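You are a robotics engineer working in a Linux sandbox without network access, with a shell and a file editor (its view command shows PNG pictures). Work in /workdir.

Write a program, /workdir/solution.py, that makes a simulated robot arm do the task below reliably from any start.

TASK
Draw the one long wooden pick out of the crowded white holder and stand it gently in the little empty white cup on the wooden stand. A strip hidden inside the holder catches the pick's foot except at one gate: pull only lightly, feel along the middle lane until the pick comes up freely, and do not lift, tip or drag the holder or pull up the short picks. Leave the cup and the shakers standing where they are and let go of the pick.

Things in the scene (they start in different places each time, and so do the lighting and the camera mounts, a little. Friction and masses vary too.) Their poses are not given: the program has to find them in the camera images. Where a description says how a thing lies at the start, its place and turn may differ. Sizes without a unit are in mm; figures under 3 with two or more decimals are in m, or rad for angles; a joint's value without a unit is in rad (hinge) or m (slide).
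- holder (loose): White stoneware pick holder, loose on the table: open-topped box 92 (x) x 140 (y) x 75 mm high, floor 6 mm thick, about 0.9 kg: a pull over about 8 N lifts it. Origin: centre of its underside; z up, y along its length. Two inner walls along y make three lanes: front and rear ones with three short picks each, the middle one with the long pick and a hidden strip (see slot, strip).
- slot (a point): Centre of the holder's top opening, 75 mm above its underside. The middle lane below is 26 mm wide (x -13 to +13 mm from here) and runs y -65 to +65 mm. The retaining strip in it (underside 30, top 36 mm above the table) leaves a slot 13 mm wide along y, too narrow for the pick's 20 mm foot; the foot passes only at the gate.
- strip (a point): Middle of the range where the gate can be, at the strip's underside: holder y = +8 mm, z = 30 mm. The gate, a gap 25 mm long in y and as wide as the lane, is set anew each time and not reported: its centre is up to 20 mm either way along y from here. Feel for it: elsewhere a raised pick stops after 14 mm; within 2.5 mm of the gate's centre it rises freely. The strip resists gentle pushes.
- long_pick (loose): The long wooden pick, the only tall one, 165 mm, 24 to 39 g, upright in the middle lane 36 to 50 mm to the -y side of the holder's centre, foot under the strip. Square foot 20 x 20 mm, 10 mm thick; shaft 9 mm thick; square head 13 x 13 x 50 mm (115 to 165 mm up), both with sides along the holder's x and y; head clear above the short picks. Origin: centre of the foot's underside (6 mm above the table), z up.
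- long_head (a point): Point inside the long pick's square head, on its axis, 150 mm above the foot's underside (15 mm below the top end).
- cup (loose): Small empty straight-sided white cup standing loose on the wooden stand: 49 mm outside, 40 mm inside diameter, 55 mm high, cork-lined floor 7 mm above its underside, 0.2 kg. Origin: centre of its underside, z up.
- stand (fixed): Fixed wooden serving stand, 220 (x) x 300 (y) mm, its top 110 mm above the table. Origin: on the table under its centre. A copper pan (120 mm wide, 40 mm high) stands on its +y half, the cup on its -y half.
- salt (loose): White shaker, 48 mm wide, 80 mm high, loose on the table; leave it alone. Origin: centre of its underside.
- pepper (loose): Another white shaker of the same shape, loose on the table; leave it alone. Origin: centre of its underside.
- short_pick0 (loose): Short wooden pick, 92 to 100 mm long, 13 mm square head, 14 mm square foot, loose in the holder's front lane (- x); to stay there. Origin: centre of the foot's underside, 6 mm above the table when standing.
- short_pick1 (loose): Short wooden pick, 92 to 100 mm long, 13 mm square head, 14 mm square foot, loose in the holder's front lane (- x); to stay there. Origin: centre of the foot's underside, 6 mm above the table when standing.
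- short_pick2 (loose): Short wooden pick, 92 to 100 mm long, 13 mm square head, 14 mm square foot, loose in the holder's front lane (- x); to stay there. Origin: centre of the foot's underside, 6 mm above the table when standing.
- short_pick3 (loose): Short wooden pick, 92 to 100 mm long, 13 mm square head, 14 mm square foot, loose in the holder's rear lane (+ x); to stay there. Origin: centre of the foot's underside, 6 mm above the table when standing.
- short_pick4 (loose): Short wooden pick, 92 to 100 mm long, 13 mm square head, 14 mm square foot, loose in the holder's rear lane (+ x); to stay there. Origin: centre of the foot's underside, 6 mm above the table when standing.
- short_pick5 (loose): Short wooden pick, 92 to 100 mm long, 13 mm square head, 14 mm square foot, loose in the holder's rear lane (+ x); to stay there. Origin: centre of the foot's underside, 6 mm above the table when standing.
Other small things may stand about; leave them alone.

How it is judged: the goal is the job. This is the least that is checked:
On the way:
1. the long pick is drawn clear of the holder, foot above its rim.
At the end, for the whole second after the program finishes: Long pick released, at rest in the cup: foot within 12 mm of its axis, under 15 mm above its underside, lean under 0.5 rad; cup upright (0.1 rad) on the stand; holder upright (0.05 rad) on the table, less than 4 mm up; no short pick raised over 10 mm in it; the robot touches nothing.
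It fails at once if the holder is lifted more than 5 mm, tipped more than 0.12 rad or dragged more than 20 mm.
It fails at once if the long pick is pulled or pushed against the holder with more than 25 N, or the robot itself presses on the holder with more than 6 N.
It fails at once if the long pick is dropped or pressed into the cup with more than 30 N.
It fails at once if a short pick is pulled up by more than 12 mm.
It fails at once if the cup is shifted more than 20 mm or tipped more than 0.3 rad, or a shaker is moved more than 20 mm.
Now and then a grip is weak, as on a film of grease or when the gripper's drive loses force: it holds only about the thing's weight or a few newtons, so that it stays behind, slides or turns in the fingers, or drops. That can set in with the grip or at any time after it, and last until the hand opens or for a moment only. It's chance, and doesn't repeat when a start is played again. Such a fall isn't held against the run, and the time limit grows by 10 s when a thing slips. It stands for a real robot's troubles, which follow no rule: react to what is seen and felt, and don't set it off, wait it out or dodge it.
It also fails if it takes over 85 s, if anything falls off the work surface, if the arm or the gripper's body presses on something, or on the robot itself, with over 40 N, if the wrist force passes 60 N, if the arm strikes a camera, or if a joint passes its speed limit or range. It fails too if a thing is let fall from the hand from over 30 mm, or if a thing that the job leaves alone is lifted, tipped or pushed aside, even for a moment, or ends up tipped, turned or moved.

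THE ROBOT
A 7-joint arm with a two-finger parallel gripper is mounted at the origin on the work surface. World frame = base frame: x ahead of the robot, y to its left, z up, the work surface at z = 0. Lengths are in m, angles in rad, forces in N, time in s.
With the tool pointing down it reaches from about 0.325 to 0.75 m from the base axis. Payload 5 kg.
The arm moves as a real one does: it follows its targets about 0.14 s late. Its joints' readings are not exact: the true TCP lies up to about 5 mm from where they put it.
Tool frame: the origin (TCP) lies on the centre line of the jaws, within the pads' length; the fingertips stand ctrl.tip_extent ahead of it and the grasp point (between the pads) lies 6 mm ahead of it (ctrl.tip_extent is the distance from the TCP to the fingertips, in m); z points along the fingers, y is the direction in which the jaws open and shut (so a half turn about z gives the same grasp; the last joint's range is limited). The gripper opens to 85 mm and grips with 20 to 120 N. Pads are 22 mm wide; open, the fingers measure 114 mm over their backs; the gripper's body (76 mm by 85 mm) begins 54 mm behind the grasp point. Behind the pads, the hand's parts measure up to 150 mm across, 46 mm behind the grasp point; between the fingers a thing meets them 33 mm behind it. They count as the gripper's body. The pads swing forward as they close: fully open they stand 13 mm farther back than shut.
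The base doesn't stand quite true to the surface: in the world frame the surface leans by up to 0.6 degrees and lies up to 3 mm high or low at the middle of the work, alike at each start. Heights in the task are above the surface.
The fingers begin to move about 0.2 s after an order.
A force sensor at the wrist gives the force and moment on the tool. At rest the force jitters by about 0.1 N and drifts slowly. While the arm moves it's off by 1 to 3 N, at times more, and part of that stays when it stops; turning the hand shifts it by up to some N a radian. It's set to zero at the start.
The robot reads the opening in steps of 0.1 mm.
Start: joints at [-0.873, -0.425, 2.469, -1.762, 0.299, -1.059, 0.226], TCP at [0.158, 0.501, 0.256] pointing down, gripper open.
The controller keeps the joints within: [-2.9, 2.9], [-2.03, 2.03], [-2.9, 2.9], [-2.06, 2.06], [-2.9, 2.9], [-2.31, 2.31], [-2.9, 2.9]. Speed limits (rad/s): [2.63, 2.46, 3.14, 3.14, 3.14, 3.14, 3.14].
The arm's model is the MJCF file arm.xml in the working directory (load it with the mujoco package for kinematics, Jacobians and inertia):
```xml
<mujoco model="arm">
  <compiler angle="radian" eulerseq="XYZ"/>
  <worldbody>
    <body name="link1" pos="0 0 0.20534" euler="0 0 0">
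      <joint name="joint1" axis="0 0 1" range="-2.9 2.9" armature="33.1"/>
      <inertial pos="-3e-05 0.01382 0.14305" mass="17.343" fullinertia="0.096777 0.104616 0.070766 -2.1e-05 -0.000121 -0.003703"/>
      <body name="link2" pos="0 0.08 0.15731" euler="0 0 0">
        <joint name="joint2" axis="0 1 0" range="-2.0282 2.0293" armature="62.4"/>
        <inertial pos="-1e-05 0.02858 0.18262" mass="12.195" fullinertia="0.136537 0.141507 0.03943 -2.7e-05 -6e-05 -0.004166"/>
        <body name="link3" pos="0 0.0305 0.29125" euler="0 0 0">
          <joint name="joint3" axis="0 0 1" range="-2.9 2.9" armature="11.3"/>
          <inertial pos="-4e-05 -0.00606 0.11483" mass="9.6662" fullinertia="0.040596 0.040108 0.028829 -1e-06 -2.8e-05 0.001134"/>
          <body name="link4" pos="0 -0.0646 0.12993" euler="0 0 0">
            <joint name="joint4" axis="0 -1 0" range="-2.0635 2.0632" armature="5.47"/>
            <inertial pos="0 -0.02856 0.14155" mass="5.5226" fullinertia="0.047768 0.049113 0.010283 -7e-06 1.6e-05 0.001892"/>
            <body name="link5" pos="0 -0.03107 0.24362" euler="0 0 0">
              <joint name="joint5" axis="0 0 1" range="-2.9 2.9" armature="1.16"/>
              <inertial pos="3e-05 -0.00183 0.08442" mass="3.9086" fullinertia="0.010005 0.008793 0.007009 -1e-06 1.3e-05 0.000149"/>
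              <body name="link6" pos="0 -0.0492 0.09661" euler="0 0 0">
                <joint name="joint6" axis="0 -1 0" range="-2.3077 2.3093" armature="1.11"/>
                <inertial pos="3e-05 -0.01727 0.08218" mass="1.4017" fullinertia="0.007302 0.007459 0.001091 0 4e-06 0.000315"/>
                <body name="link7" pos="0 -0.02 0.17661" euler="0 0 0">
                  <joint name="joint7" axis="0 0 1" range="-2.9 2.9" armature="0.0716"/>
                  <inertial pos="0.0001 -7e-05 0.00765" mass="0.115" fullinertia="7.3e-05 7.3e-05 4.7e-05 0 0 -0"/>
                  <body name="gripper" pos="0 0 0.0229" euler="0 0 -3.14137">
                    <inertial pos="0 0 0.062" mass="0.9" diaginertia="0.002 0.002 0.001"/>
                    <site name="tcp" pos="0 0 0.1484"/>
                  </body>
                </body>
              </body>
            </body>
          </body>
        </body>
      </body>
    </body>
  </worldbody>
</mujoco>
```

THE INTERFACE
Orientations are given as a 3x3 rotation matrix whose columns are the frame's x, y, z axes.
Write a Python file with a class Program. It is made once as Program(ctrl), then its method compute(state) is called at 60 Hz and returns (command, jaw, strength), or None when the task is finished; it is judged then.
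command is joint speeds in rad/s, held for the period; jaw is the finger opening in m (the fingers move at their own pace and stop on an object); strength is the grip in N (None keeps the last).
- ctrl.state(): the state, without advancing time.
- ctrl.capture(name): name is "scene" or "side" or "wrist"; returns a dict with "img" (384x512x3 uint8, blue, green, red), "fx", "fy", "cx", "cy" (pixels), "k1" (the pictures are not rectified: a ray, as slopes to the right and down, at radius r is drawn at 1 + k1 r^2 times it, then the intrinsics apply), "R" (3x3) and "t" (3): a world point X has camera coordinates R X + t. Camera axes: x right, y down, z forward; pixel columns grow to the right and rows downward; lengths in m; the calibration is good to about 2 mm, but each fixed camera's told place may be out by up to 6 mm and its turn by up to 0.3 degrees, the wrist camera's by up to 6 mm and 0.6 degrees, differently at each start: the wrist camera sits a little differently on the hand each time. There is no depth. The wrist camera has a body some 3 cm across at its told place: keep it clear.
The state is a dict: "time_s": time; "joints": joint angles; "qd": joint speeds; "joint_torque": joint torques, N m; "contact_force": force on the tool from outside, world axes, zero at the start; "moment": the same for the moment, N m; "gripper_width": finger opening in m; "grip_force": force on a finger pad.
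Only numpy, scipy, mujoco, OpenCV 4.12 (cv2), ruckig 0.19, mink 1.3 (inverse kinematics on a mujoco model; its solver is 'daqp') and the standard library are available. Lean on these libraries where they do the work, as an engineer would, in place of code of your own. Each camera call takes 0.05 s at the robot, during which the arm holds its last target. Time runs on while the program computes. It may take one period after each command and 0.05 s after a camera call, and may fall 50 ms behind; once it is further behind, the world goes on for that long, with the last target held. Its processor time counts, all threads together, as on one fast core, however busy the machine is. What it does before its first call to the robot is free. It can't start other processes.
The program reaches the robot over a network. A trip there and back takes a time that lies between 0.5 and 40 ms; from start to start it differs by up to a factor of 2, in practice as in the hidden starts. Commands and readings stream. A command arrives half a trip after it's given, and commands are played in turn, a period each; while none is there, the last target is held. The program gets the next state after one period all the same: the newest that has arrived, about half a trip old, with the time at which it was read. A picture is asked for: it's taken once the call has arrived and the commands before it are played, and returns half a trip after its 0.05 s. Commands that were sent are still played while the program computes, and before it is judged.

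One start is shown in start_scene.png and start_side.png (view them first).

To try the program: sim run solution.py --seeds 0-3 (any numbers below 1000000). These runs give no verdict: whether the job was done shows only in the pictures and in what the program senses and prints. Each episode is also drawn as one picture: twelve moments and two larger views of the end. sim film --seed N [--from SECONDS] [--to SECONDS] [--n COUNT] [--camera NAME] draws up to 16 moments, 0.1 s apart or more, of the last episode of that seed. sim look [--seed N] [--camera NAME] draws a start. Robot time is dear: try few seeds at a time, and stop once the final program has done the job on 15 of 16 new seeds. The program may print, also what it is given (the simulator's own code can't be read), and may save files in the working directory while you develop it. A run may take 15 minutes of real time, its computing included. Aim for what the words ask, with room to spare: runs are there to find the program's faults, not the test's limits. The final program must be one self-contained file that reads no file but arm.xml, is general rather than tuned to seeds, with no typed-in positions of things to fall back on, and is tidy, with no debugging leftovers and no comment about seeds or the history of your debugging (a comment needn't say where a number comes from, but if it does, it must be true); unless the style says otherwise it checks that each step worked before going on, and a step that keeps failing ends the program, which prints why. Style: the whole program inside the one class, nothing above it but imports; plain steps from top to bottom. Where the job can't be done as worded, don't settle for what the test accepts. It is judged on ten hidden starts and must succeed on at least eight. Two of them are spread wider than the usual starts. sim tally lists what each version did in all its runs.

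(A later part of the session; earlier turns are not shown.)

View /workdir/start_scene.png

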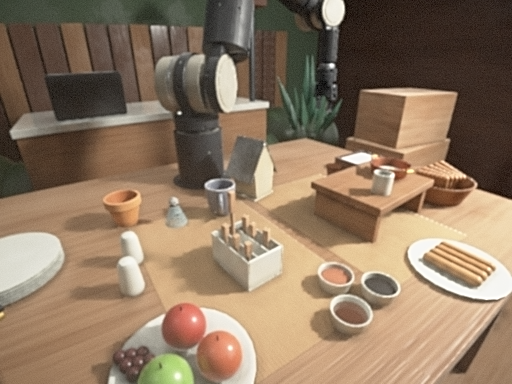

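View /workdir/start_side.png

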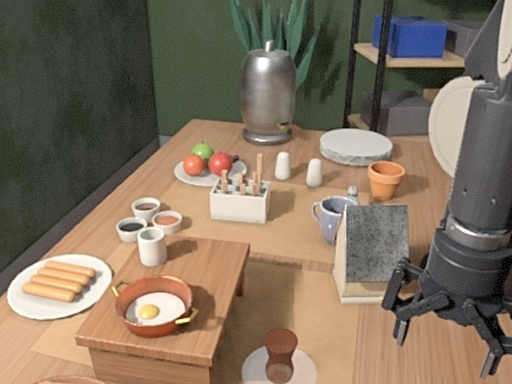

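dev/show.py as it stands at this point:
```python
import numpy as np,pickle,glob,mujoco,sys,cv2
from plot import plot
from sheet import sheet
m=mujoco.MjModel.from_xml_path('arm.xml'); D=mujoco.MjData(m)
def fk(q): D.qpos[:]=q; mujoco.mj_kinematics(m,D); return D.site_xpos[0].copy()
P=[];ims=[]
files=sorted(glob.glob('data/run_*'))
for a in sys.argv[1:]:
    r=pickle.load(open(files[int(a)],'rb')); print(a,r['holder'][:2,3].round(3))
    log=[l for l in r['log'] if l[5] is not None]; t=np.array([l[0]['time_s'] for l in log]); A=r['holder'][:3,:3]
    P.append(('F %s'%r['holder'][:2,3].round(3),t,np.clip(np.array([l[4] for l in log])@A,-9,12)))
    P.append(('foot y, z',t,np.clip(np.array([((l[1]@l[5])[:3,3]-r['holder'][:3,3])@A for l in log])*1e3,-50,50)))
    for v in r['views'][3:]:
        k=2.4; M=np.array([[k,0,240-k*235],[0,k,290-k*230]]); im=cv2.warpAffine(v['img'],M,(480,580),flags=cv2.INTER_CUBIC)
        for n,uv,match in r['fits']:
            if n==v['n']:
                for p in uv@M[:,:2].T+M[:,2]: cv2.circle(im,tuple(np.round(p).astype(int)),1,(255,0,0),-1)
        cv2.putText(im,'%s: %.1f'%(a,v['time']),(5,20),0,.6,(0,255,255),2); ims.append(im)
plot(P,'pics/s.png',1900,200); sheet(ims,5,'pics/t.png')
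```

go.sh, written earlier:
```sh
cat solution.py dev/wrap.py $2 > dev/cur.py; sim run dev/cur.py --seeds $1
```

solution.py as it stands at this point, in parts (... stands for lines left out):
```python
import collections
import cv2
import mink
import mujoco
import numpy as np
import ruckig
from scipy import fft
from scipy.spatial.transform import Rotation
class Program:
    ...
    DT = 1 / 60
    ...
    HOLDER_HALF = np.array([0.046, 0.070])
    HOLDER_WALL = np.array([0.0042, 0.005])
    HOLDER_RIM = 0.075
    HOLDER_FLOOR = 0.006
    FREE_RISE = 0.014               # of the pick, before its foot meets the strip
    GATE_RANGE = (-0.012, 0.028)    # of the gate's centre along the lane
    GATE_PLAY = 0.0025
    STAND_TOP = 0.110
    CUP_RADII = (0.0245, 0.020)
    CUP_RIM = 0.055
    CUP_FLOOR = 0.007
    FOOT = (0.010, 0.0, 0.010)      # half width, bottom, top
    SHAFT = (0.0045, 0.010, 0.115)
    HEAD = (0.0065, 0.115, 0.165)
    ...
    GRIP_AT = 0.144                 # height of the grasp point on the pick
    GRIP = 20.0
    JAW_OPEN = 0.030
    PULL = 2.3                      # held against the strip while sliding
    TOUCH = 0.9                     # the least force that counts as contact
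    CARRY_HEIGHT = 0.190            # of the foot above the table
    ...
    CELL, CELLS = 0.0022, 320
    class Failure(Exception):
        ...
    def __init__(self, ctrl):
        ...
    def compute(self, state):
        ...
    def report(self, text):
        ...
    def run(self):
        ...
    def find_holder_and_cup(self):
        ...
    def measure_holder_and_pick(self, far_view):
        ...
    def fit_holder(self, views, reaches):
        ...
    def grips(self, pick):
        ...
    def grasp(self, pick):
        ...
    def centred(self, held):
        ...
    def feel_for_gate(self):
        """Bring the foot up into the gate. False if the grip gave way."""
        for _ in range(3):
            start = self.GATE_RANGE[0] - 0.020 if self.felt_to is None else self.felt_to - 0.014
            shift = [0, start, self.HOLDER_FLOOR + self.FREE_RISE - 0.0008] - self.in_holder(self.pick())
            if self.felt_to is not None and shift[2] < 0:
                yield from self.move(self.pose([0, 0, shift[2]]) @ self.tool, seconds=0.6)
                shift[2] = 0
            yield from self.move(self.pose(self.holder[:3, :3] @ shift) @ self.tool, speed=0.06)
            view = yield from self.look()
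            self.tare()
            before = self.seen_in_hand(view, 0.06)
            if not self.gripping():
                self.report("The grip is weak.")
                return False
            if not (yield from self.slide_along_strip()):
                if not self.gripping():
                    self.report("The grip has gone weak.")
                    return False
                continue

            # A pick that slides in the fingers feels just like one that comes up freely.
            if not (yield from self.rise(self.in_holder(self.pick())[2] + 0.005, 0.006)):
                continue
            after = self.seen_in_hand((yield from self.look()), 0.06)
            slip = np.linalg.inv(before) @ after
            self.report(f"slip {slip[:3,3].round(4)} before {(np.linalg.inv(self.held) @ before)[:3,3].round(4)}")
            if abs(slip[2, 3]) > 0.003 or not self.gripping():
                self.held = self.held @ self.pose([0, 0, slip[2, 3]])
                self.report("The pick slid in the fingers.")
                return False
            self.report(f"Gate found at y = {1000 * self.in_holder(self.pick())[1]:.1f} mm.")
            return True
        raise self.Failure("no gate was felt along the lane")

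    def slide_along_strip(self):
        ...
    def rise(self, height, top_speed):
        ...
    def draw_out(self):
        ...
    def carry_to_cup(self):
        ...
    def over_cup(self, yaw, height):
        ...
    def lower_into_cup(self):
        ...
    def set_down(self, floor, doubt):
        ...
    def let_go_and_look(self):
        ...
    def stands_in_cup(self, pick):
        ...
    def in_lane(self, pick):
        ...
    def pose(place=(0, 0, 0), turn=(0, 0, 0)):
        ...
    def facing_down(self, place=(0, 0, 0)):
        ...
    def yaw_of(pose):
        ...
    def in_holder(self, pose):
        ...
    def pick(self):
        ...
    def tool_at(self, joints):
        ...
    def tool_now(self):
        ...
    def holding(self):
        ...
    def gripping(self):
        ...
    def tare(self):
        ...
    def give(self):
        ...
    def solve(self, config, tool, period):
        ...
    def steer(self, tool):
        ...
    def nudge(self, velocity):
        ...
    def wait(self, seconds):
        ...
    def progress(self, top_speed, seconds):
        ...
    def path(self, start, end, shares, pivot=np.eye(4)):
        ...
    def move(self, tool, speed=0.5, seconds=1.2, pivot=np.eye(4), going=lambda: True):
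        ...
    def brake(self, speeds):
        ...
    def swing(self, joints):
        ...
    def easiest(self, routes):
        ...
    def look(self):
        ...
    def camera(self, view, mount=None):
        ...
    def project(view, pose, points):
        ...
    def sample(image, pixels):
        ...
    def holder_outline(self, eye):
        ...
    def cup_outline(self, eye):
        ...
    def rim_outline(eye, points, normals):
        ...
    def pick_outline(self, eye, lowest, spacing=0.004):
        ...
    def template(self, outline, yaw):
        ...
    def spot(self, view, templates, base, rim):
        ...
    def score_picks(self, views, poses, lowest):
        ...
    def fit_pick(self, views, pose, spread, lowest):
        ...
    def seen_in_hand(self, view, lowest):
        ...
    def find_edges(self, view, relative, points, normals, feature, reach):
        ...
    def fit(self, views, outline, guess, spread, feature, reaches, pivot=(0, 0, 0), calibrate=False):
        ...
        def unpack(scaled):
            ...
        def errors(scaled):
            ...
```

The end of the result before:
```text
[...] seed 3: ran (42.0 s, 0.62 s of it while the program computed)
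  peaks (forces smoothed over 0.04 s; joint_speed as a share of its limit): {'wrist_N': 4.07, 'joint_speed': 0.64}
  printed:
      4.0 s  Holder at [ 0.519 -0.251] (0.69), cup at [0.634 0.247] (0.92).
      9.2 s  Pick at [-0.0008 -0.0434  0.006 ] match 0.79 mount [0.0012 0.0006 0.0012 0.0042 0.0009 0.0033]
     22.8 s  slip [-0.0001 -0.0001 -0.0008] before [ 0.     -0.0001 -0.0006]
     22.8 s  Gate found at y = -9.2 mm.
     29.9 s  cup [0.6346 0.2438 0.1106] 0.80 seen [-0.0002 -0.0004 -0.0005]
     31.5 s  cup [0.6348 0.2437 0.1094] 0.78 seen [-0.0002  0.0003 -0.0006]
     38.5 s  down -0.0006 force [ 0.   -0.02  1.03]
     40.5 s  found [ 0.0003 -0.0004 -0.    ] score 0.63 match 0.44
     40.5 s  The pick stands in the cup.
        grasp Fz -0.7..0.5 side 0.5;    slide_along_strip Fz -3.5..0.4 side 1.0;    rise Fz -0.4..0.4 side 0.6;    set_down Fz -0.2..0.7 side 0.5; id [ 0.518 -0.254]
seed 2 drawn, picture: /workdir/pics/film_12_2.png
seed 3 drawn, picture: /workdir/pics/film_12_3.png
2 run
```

```bash
cd /workdir; python dev/show.py -2 -1
```

View /workdir/pics/t.png

View /workdir/pics/s.png

View /workdir/pics/film_12_3.png

```text
-2 [ 0.518 -0.254]
-1 [ 0.483 -0.247]
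```

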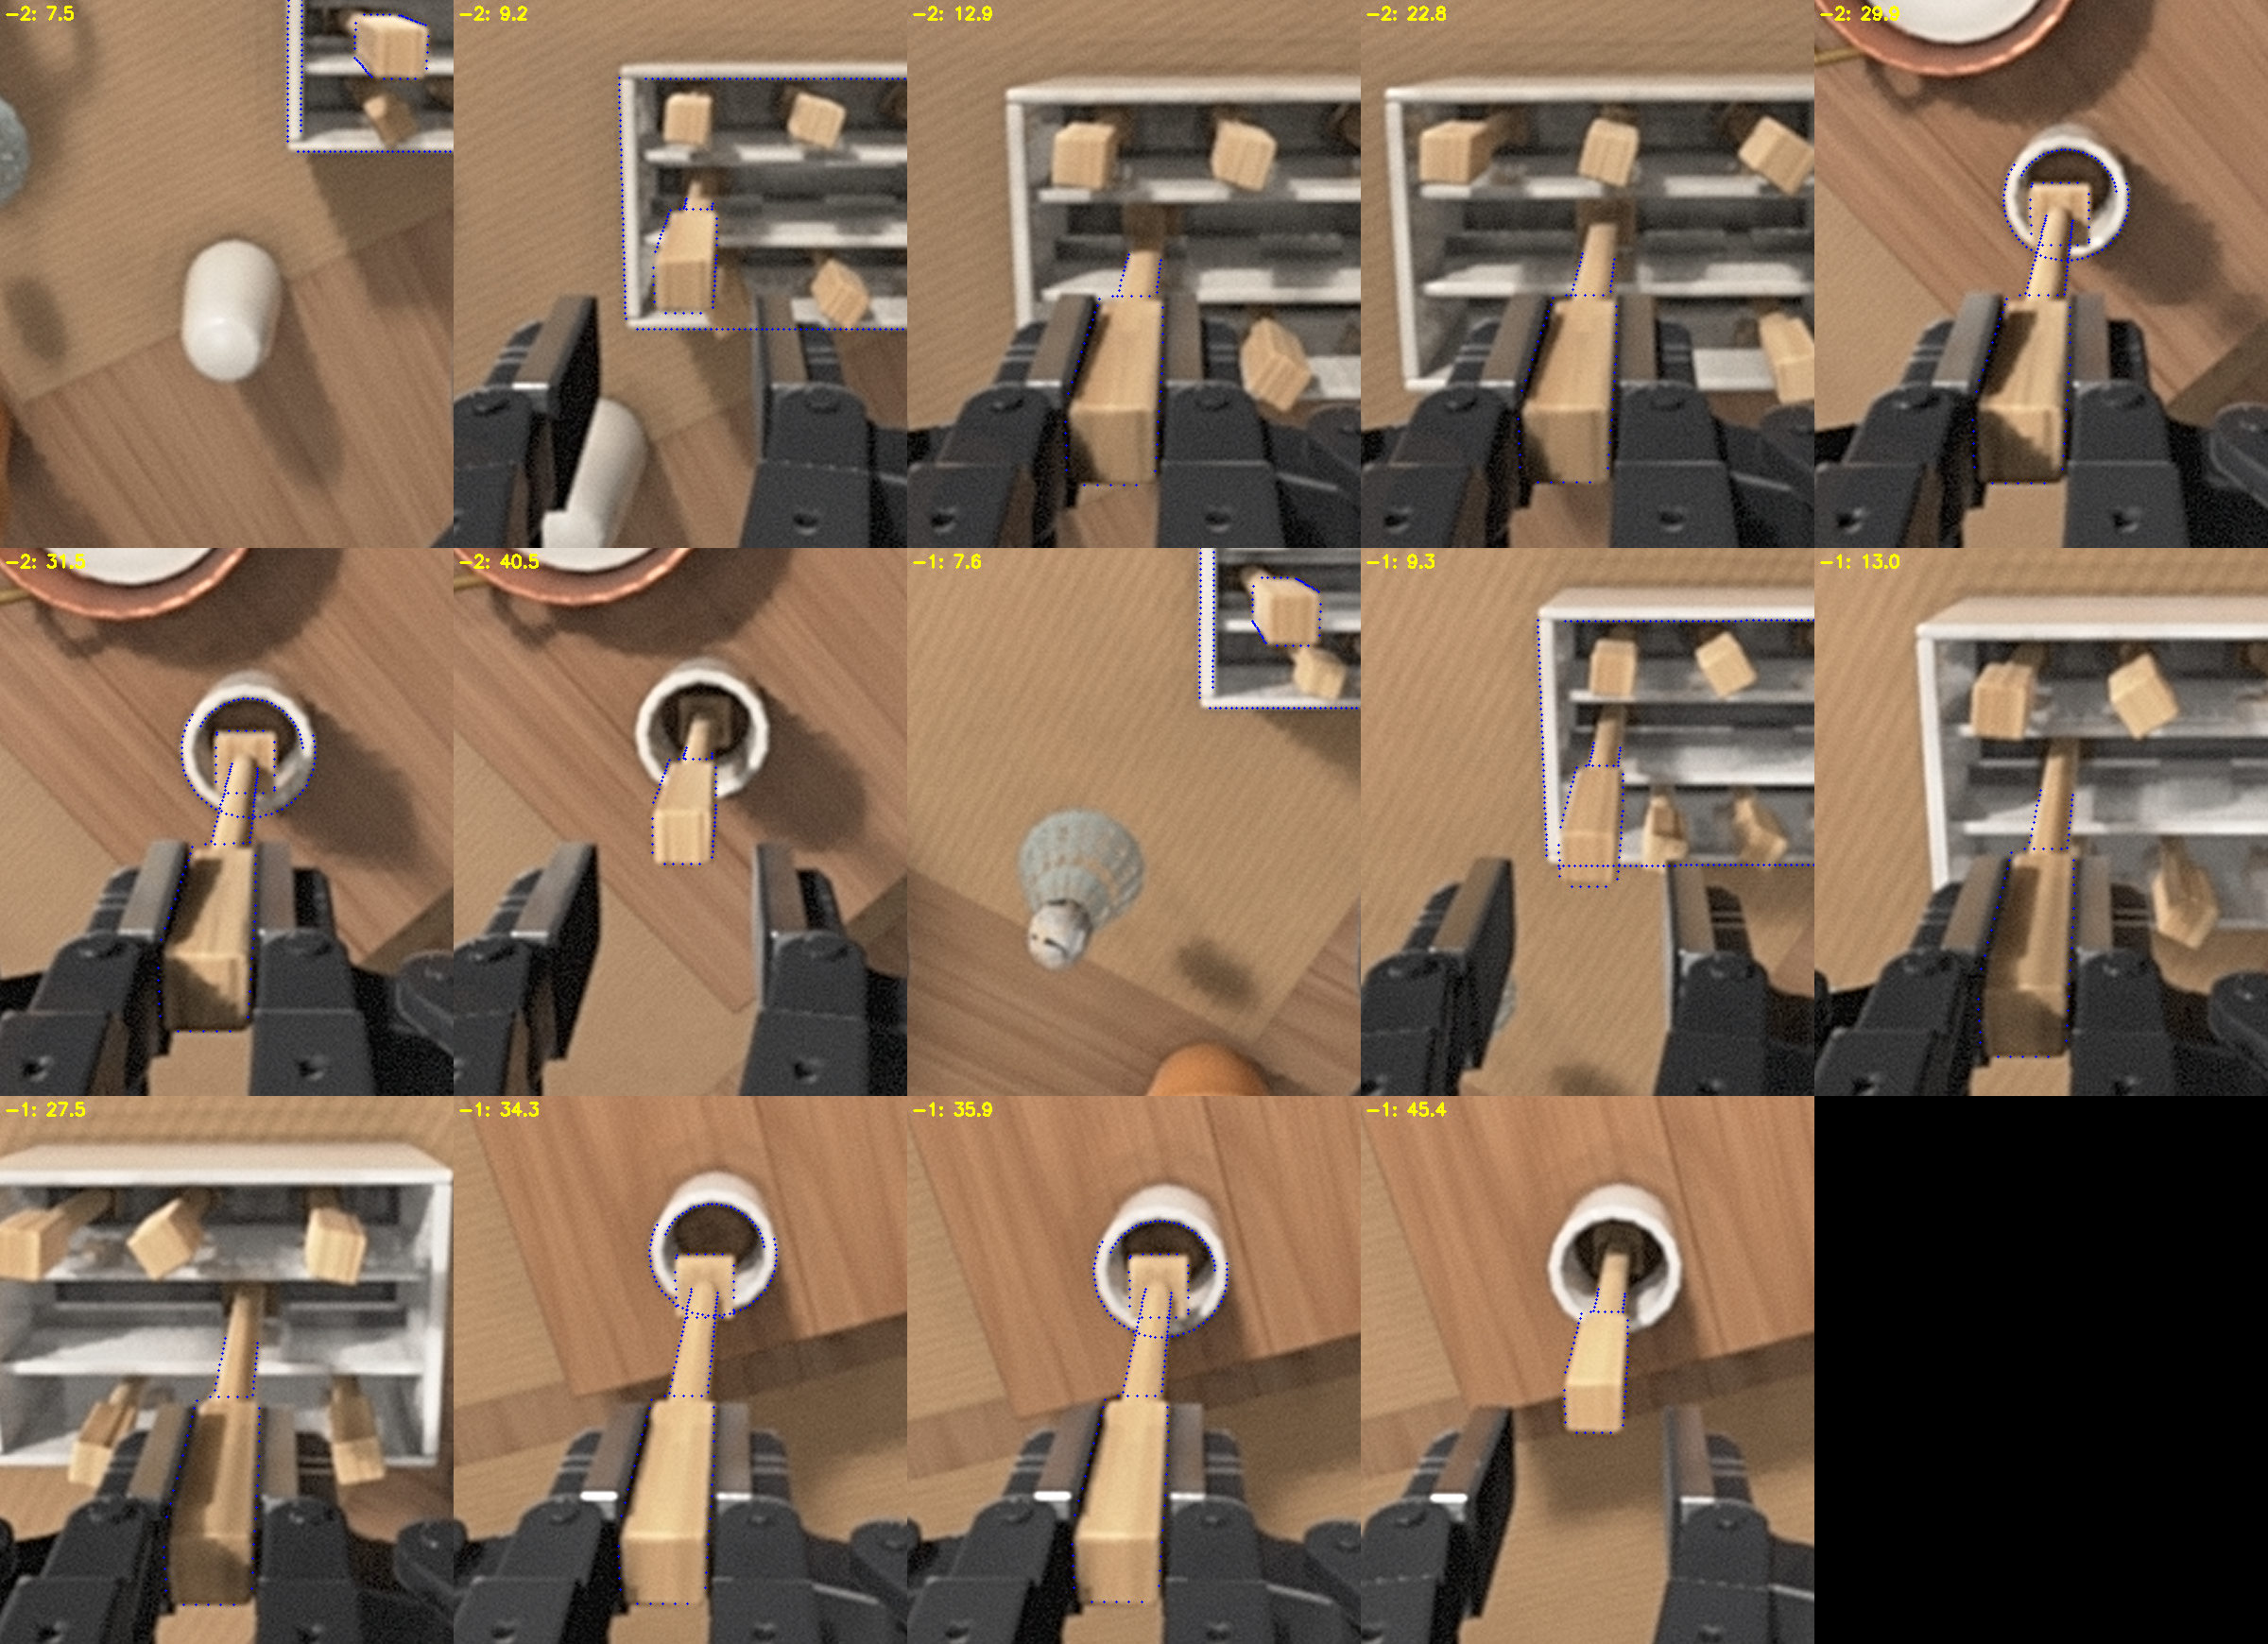

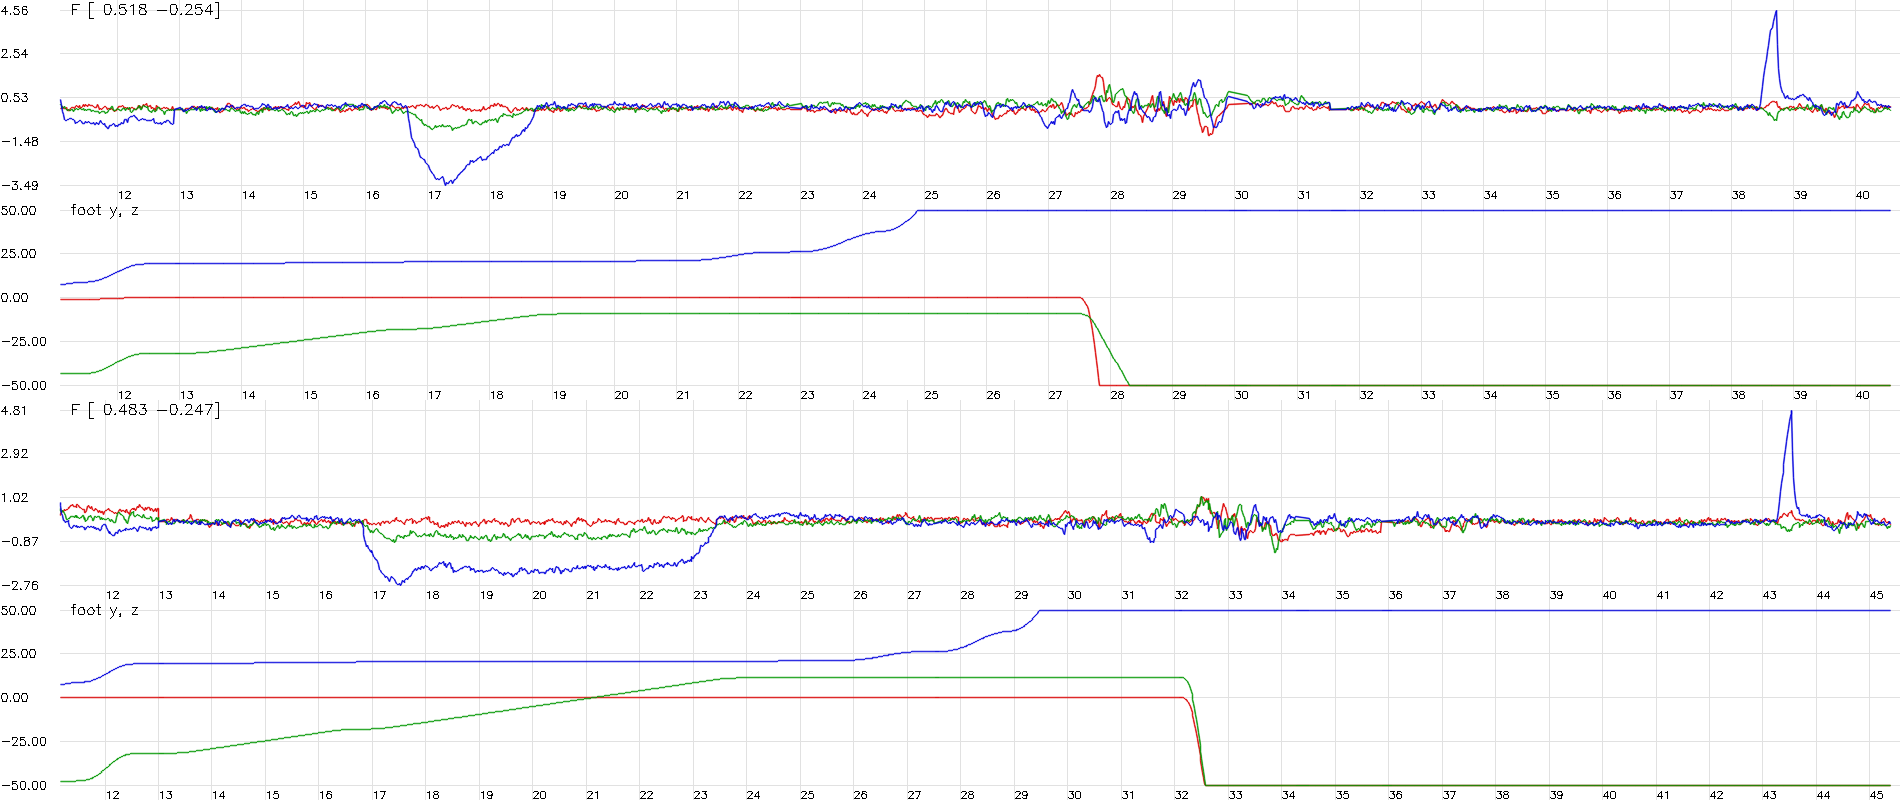

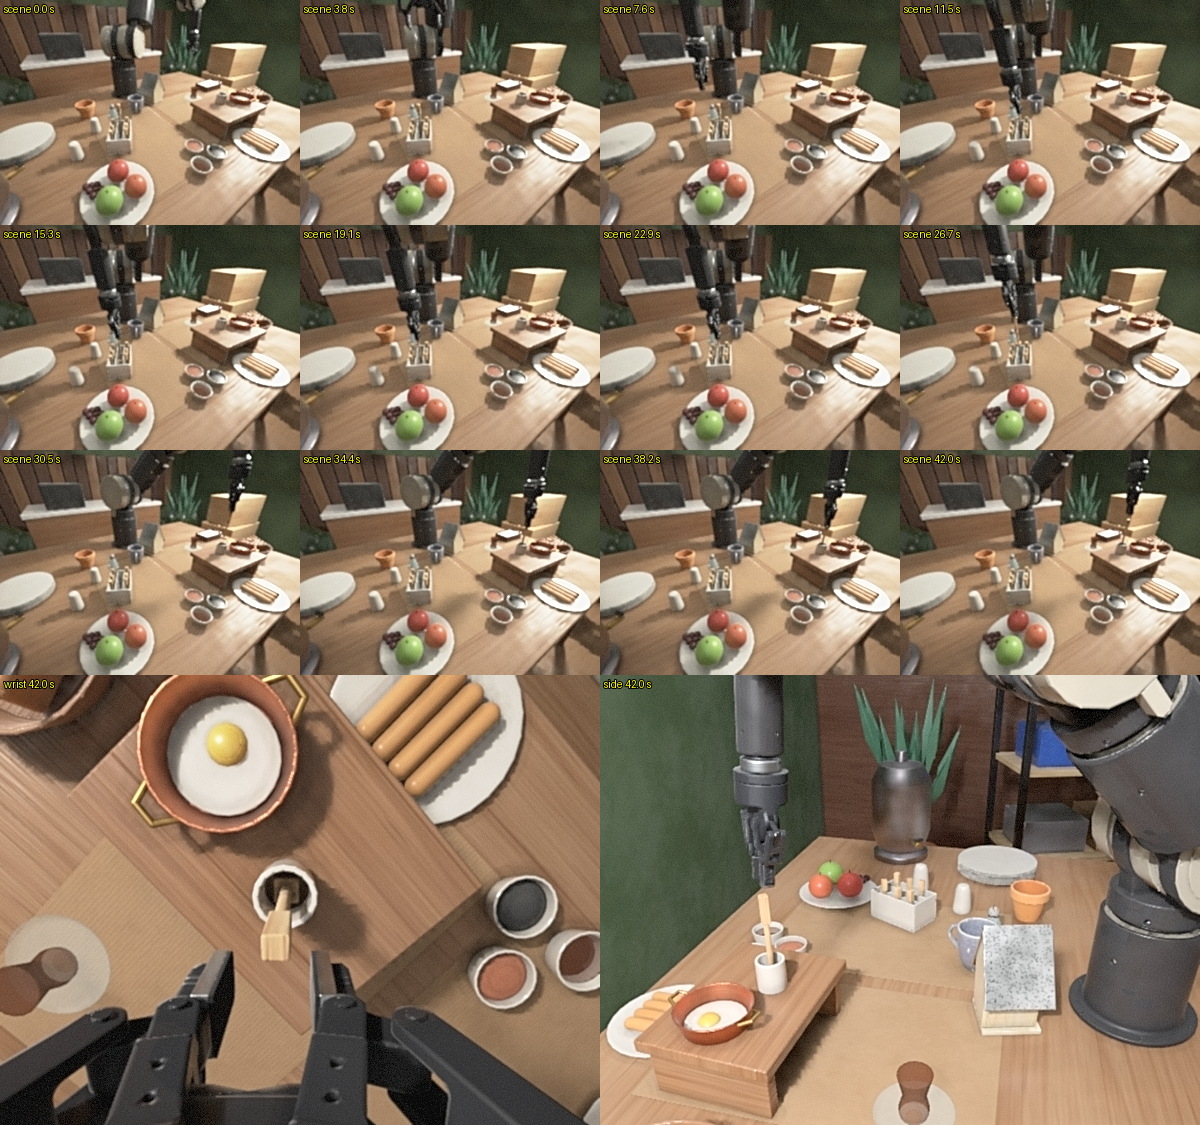

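```bash
cd /workdir; sed -i 's/self.FREE_RISE - 0.0008/self.FREE_RISE - 0.0004/' solution.py; sh dev/go.sh 4-9 | grep -v drawn
```

```text
seed 4: ran (44.03 s, 0.78 s of it while the program computed)
  peaks (forces smoothed over 0.04 s; joint_speed as a share of its limit): {'wrist_N': 2.25, 'joint_speed': 0.64}
  printed:
      2.3 s  Holder at [ 0.517 -0.07 ] (0.51), cup at [0.526 0.238] (0.90).
      8.0 s  Pick at [-0.0003 -0.0389  0.006 ] match 0.75 mount [ 0.0009  0.0012  0.      0.0011 -0.0001  0.0073]
     25.6 s  slip [-0.      0.0001  0.    ] before [-0.      0.0001 -0.0015]
     25.6 s  Gate found at y = 12.0 mm.
     32.2 s  cup [0.5249 0.2367 0.1048] 0.86 seen [-0.0013  0.0005 -0.003 ]
     33.8 s  cup [0.5249 0.2368 0.1033] 0.87 seen [ 0.0012 -0.0001  0.0004]
     40.6 s  down -0.0004 force [-0.1  -0.05  0.99]
     42.6 s  found [ 0.     -0.0004 -0.    ] score 0.62 match 0.56
     42.6 s  The pick stands in the cup.
        grasp Fz -0.4..2.0 side 1.5;    slide_along_strip Fz -2.0..0.4 side 0.6;    rise Fz -0.4..0.3 side 0.6;    set_down Fz -0.4..0.7 side 0.5; id [ 0.514 -0.073]
seed 5: ran (39.96 s, 0.56 s of it while the program computed)
  peaks (forces smoothed over 0.04 s; joint_speed as a share of its limit): {'wrist_N': 5.78, 'joint_speed': 0.64}
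  printed:
      2.3 s  Holder at [ 0.594 -0.065] (0.71), cup at [0.607 0.143] (0.91).
      7.6 s  Pick at [-0.0002 -0.0438  0.006 ] match 0.78 mount [-0.0012  0.0035  0.0001 -0.0022  0.001   0.0012]
     21.6 s  slip [-0.      0.0001  0.    ] before [-0.      0.0003 -0.0015]
     21.6 s  Gate found at y = -9.8 mm.
     27.9 s  cup [0.602  0.1413 0.1072] 0.82 seen [ 0.0005  0.0003 -0.0016]
     29.5 s  cup [0.6018 0.1415 0.1061] 0.76 seen [-0.0002 -0.     -0.0001]
     36.5 s  down -0.0007 force [0.03 0.12 1.15]
     38.5 s  found [-0.0007  0.0001 -0.    ] score 0.58 match 0.67
     38.5 s  The pick stands in the cup.
        grasp Fz -0.6..1.8 side 2.1;    slide_along_strip Fz -5.5..0.3 side 1.5;    rise Fz -0.6..0.2 side 0.5;    set_down Fz -0.3..0.7 side 0.4; id [ 0.591 -0.068]
seed 6: ran (48.75 s, 0.76 s of it while the program computed)
  peaks (forces smoothed over 0.04 s; joint_speed as a share of its limit): {'wrist_N': 6.59, 'joint_speed': 0.64}
  printed:
      3.9 s  Holder at [ 0.47 -0.18] (0.80), cup at [0.629 0.185] (0.87).
      9.2 s  Pick at [ 0.     -0.0405  0.006 ] match 0.72 mount [-0.0011  0.0004  0.0019  0.0062  0.0008  0.0021]
     31.9 s  slip [-0.      0.001  -0.0001] before [-0.     -0.0005 -0.0003]
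     31.9 s  Gate found at y = 29.5 mm.
     38.6 s  cup [0.6301 0.1841 0.1114] 0.80 seen [-0.0026  0.      0.0001]
     40.2 s  cup [0.6302 0.1841 0.1095] 0.91 seen [ 0.0012 -0.     -0.0004]
     45.1 s  down 0.0015 force [0.01 0.16 0.99]
     47.2 s  found [-0.0004  0.0004 -0.    ] score 0.61 match 0.63
     47.2 s  The pick stands in the cup.
        grasp Fz -0.4..1.5 side 2.8;    slide_along_strip Fz -6.2..0.3 side 1.4;    rise Fz -0.4..0.3 side 0.6;    set_down Fz -0.4..0.8 side 0.4; id [ 0.473 -0.18 ]
seed 7: ran (41.25 s, 0.62 s of it while the program computed)
  peaks (forces smoothed over 0.04 s; joint_speed as a share of its limit): {'wrist_N': 4.35, 'joint_speed': 0.64}
  printed:
      2.3 s  Holder at [ 0.565 -0.056] (0.70), cup at [0.557 0.174] (0.90).
      7.7 s  Pick at [ 0.0003 -0.05    0.006 ] match 0.74 mount [ 0.0032 -0.0001  0.0012  0.0039 -0.004   0.0049]
     22.8 s  slip [-0.     -0.0001 -0.    ] before [-0.      0.0004 -0.0026]
     22.8 s  Gate found at y = -0.2 mm.
     29.1 s  cup [0.5582 0.1715 0.1093] 0.82 seen [-0.0003  0.     -0.0025]
     30.7 s  cup [0.5582 0.1713 0.1082] 0.75 seen [-0. -0. -0.]
     37.8 s  down -0.0007 force [-0.02 -0.02  1.06]
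     39.8 s  found [ 0.0003 -0.0004 -0.    ] score 0.65 match 0.82
     39.8 s  The pick stands in the cup.
        grasp Fz -0.4..1.9 side 0.8;    slide_along_strip Fz -3.9..0.2 side 1.1;    rise Fz -0.4..0.2 side 0.5;    set_down Fz -0.5..0.7 side 0.3; id [ 0.567 -0.058]
seed 8: ran (46.65 s, 0.47 s of it while the program computed)
  peaks (forces smoothed over 0.04 s; joint_speed as a share of its limit): {'wrist_N': 4.25, 'joint_speed': 0.64}
  printed:
      3.9 s  Holder at [ 0.497 -0.178] (0.78), cup at [0.594 0.006] (0.85).
      9.2 s  Pick at [-0.0005 -0.044   0.006 ] match 0.58 mount [ 0.003  -0.0011  0.      0.0022 -0.0043  0.0013]
     29.2 s  slip [0.     0.0003 0.    ] before [-0.      0.0003 -0.0012]
     29.2 s  Gate found at y = 22.0 mm.
     35.3 s  cup [0.5969 0.0063 0.1104] 0.84 seen [-0.0025  0.0006 -0.0023]
     37.0 s  cup [0.5969 0.0063 0.1087] 0.90 seen [ 0.0019 -0.0001 -0.0001]
     38.5 s  cup [0.5968 0.0066 0.1075] 0.93 seen [ 0.0004 -0.0001  0.    ]
     43.1 s  down 0.0015 force [-0.12 -0.02  1.16]
     45.2 s  found [-0.0014 -0.0001 -0.    ] score 0.56 match 0.71
     45.2 s  The pick stands in the cup.
        grasp Fz -0.4..1.8 side 4.5;    slide_along_strip Fz -4.0..0.2 side 1.1;    rise Fz -0.5..0.2 side 0.6;    set_down Fz -0.3..0.9 side 0.4; id [ 0.501 -0.179]
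seed 9: ran (43.98 s, 0.47 s of it while the program computed)
  peaks (forces smoothed over 0.04 s; joint_speed as a share of its limit): {'wrist_N': 4.19, 'joint_speed': 0.64}
  printed:
      4.0 s  Holder at [ 0.477 -0.11 ] (0.78), cup at [0.671 0.15 ] (0.87).
      9.2 s  Pick at [ 0.001  -0.0376  0.006 ] match 0.84 mount [-0.0005  0.0004 -0.001  -0.0011 -0.0039  0.0032]
     27.3 s  slip [-0.     -0.0001  0.0002] before [ 0.      0.0001 -0.0004]
     27.3 s  Gate found at y = 16.3 mm.
     33.8 s  cup [0.6688 0.1506 0.1115] 0.86 seen [-0.0001 -0.0002  0.0002]
     35.5 s  cup [0.6685 0.1506 0.1102] 0.84 seen [-0.      0.     -0.0003]
     40.5 s  down 0.0012 force [-0.03  0.06  0.96]
     42.6 s  found [-0.0005  0.0003 -0.    ] score 0.60 match 0.64
     42.6 s  The pick stands in the cup.
        grasp Fz -0.6..0.6 side 1.2;    slide_along_strip Fz -3.7..0.2 side 1.1;    rise Fz -0.4..0.3 side 0.6;    set_down Fz -0.2..0.7 side 0.5; id [ 0.478 -0.108]
6 run
```

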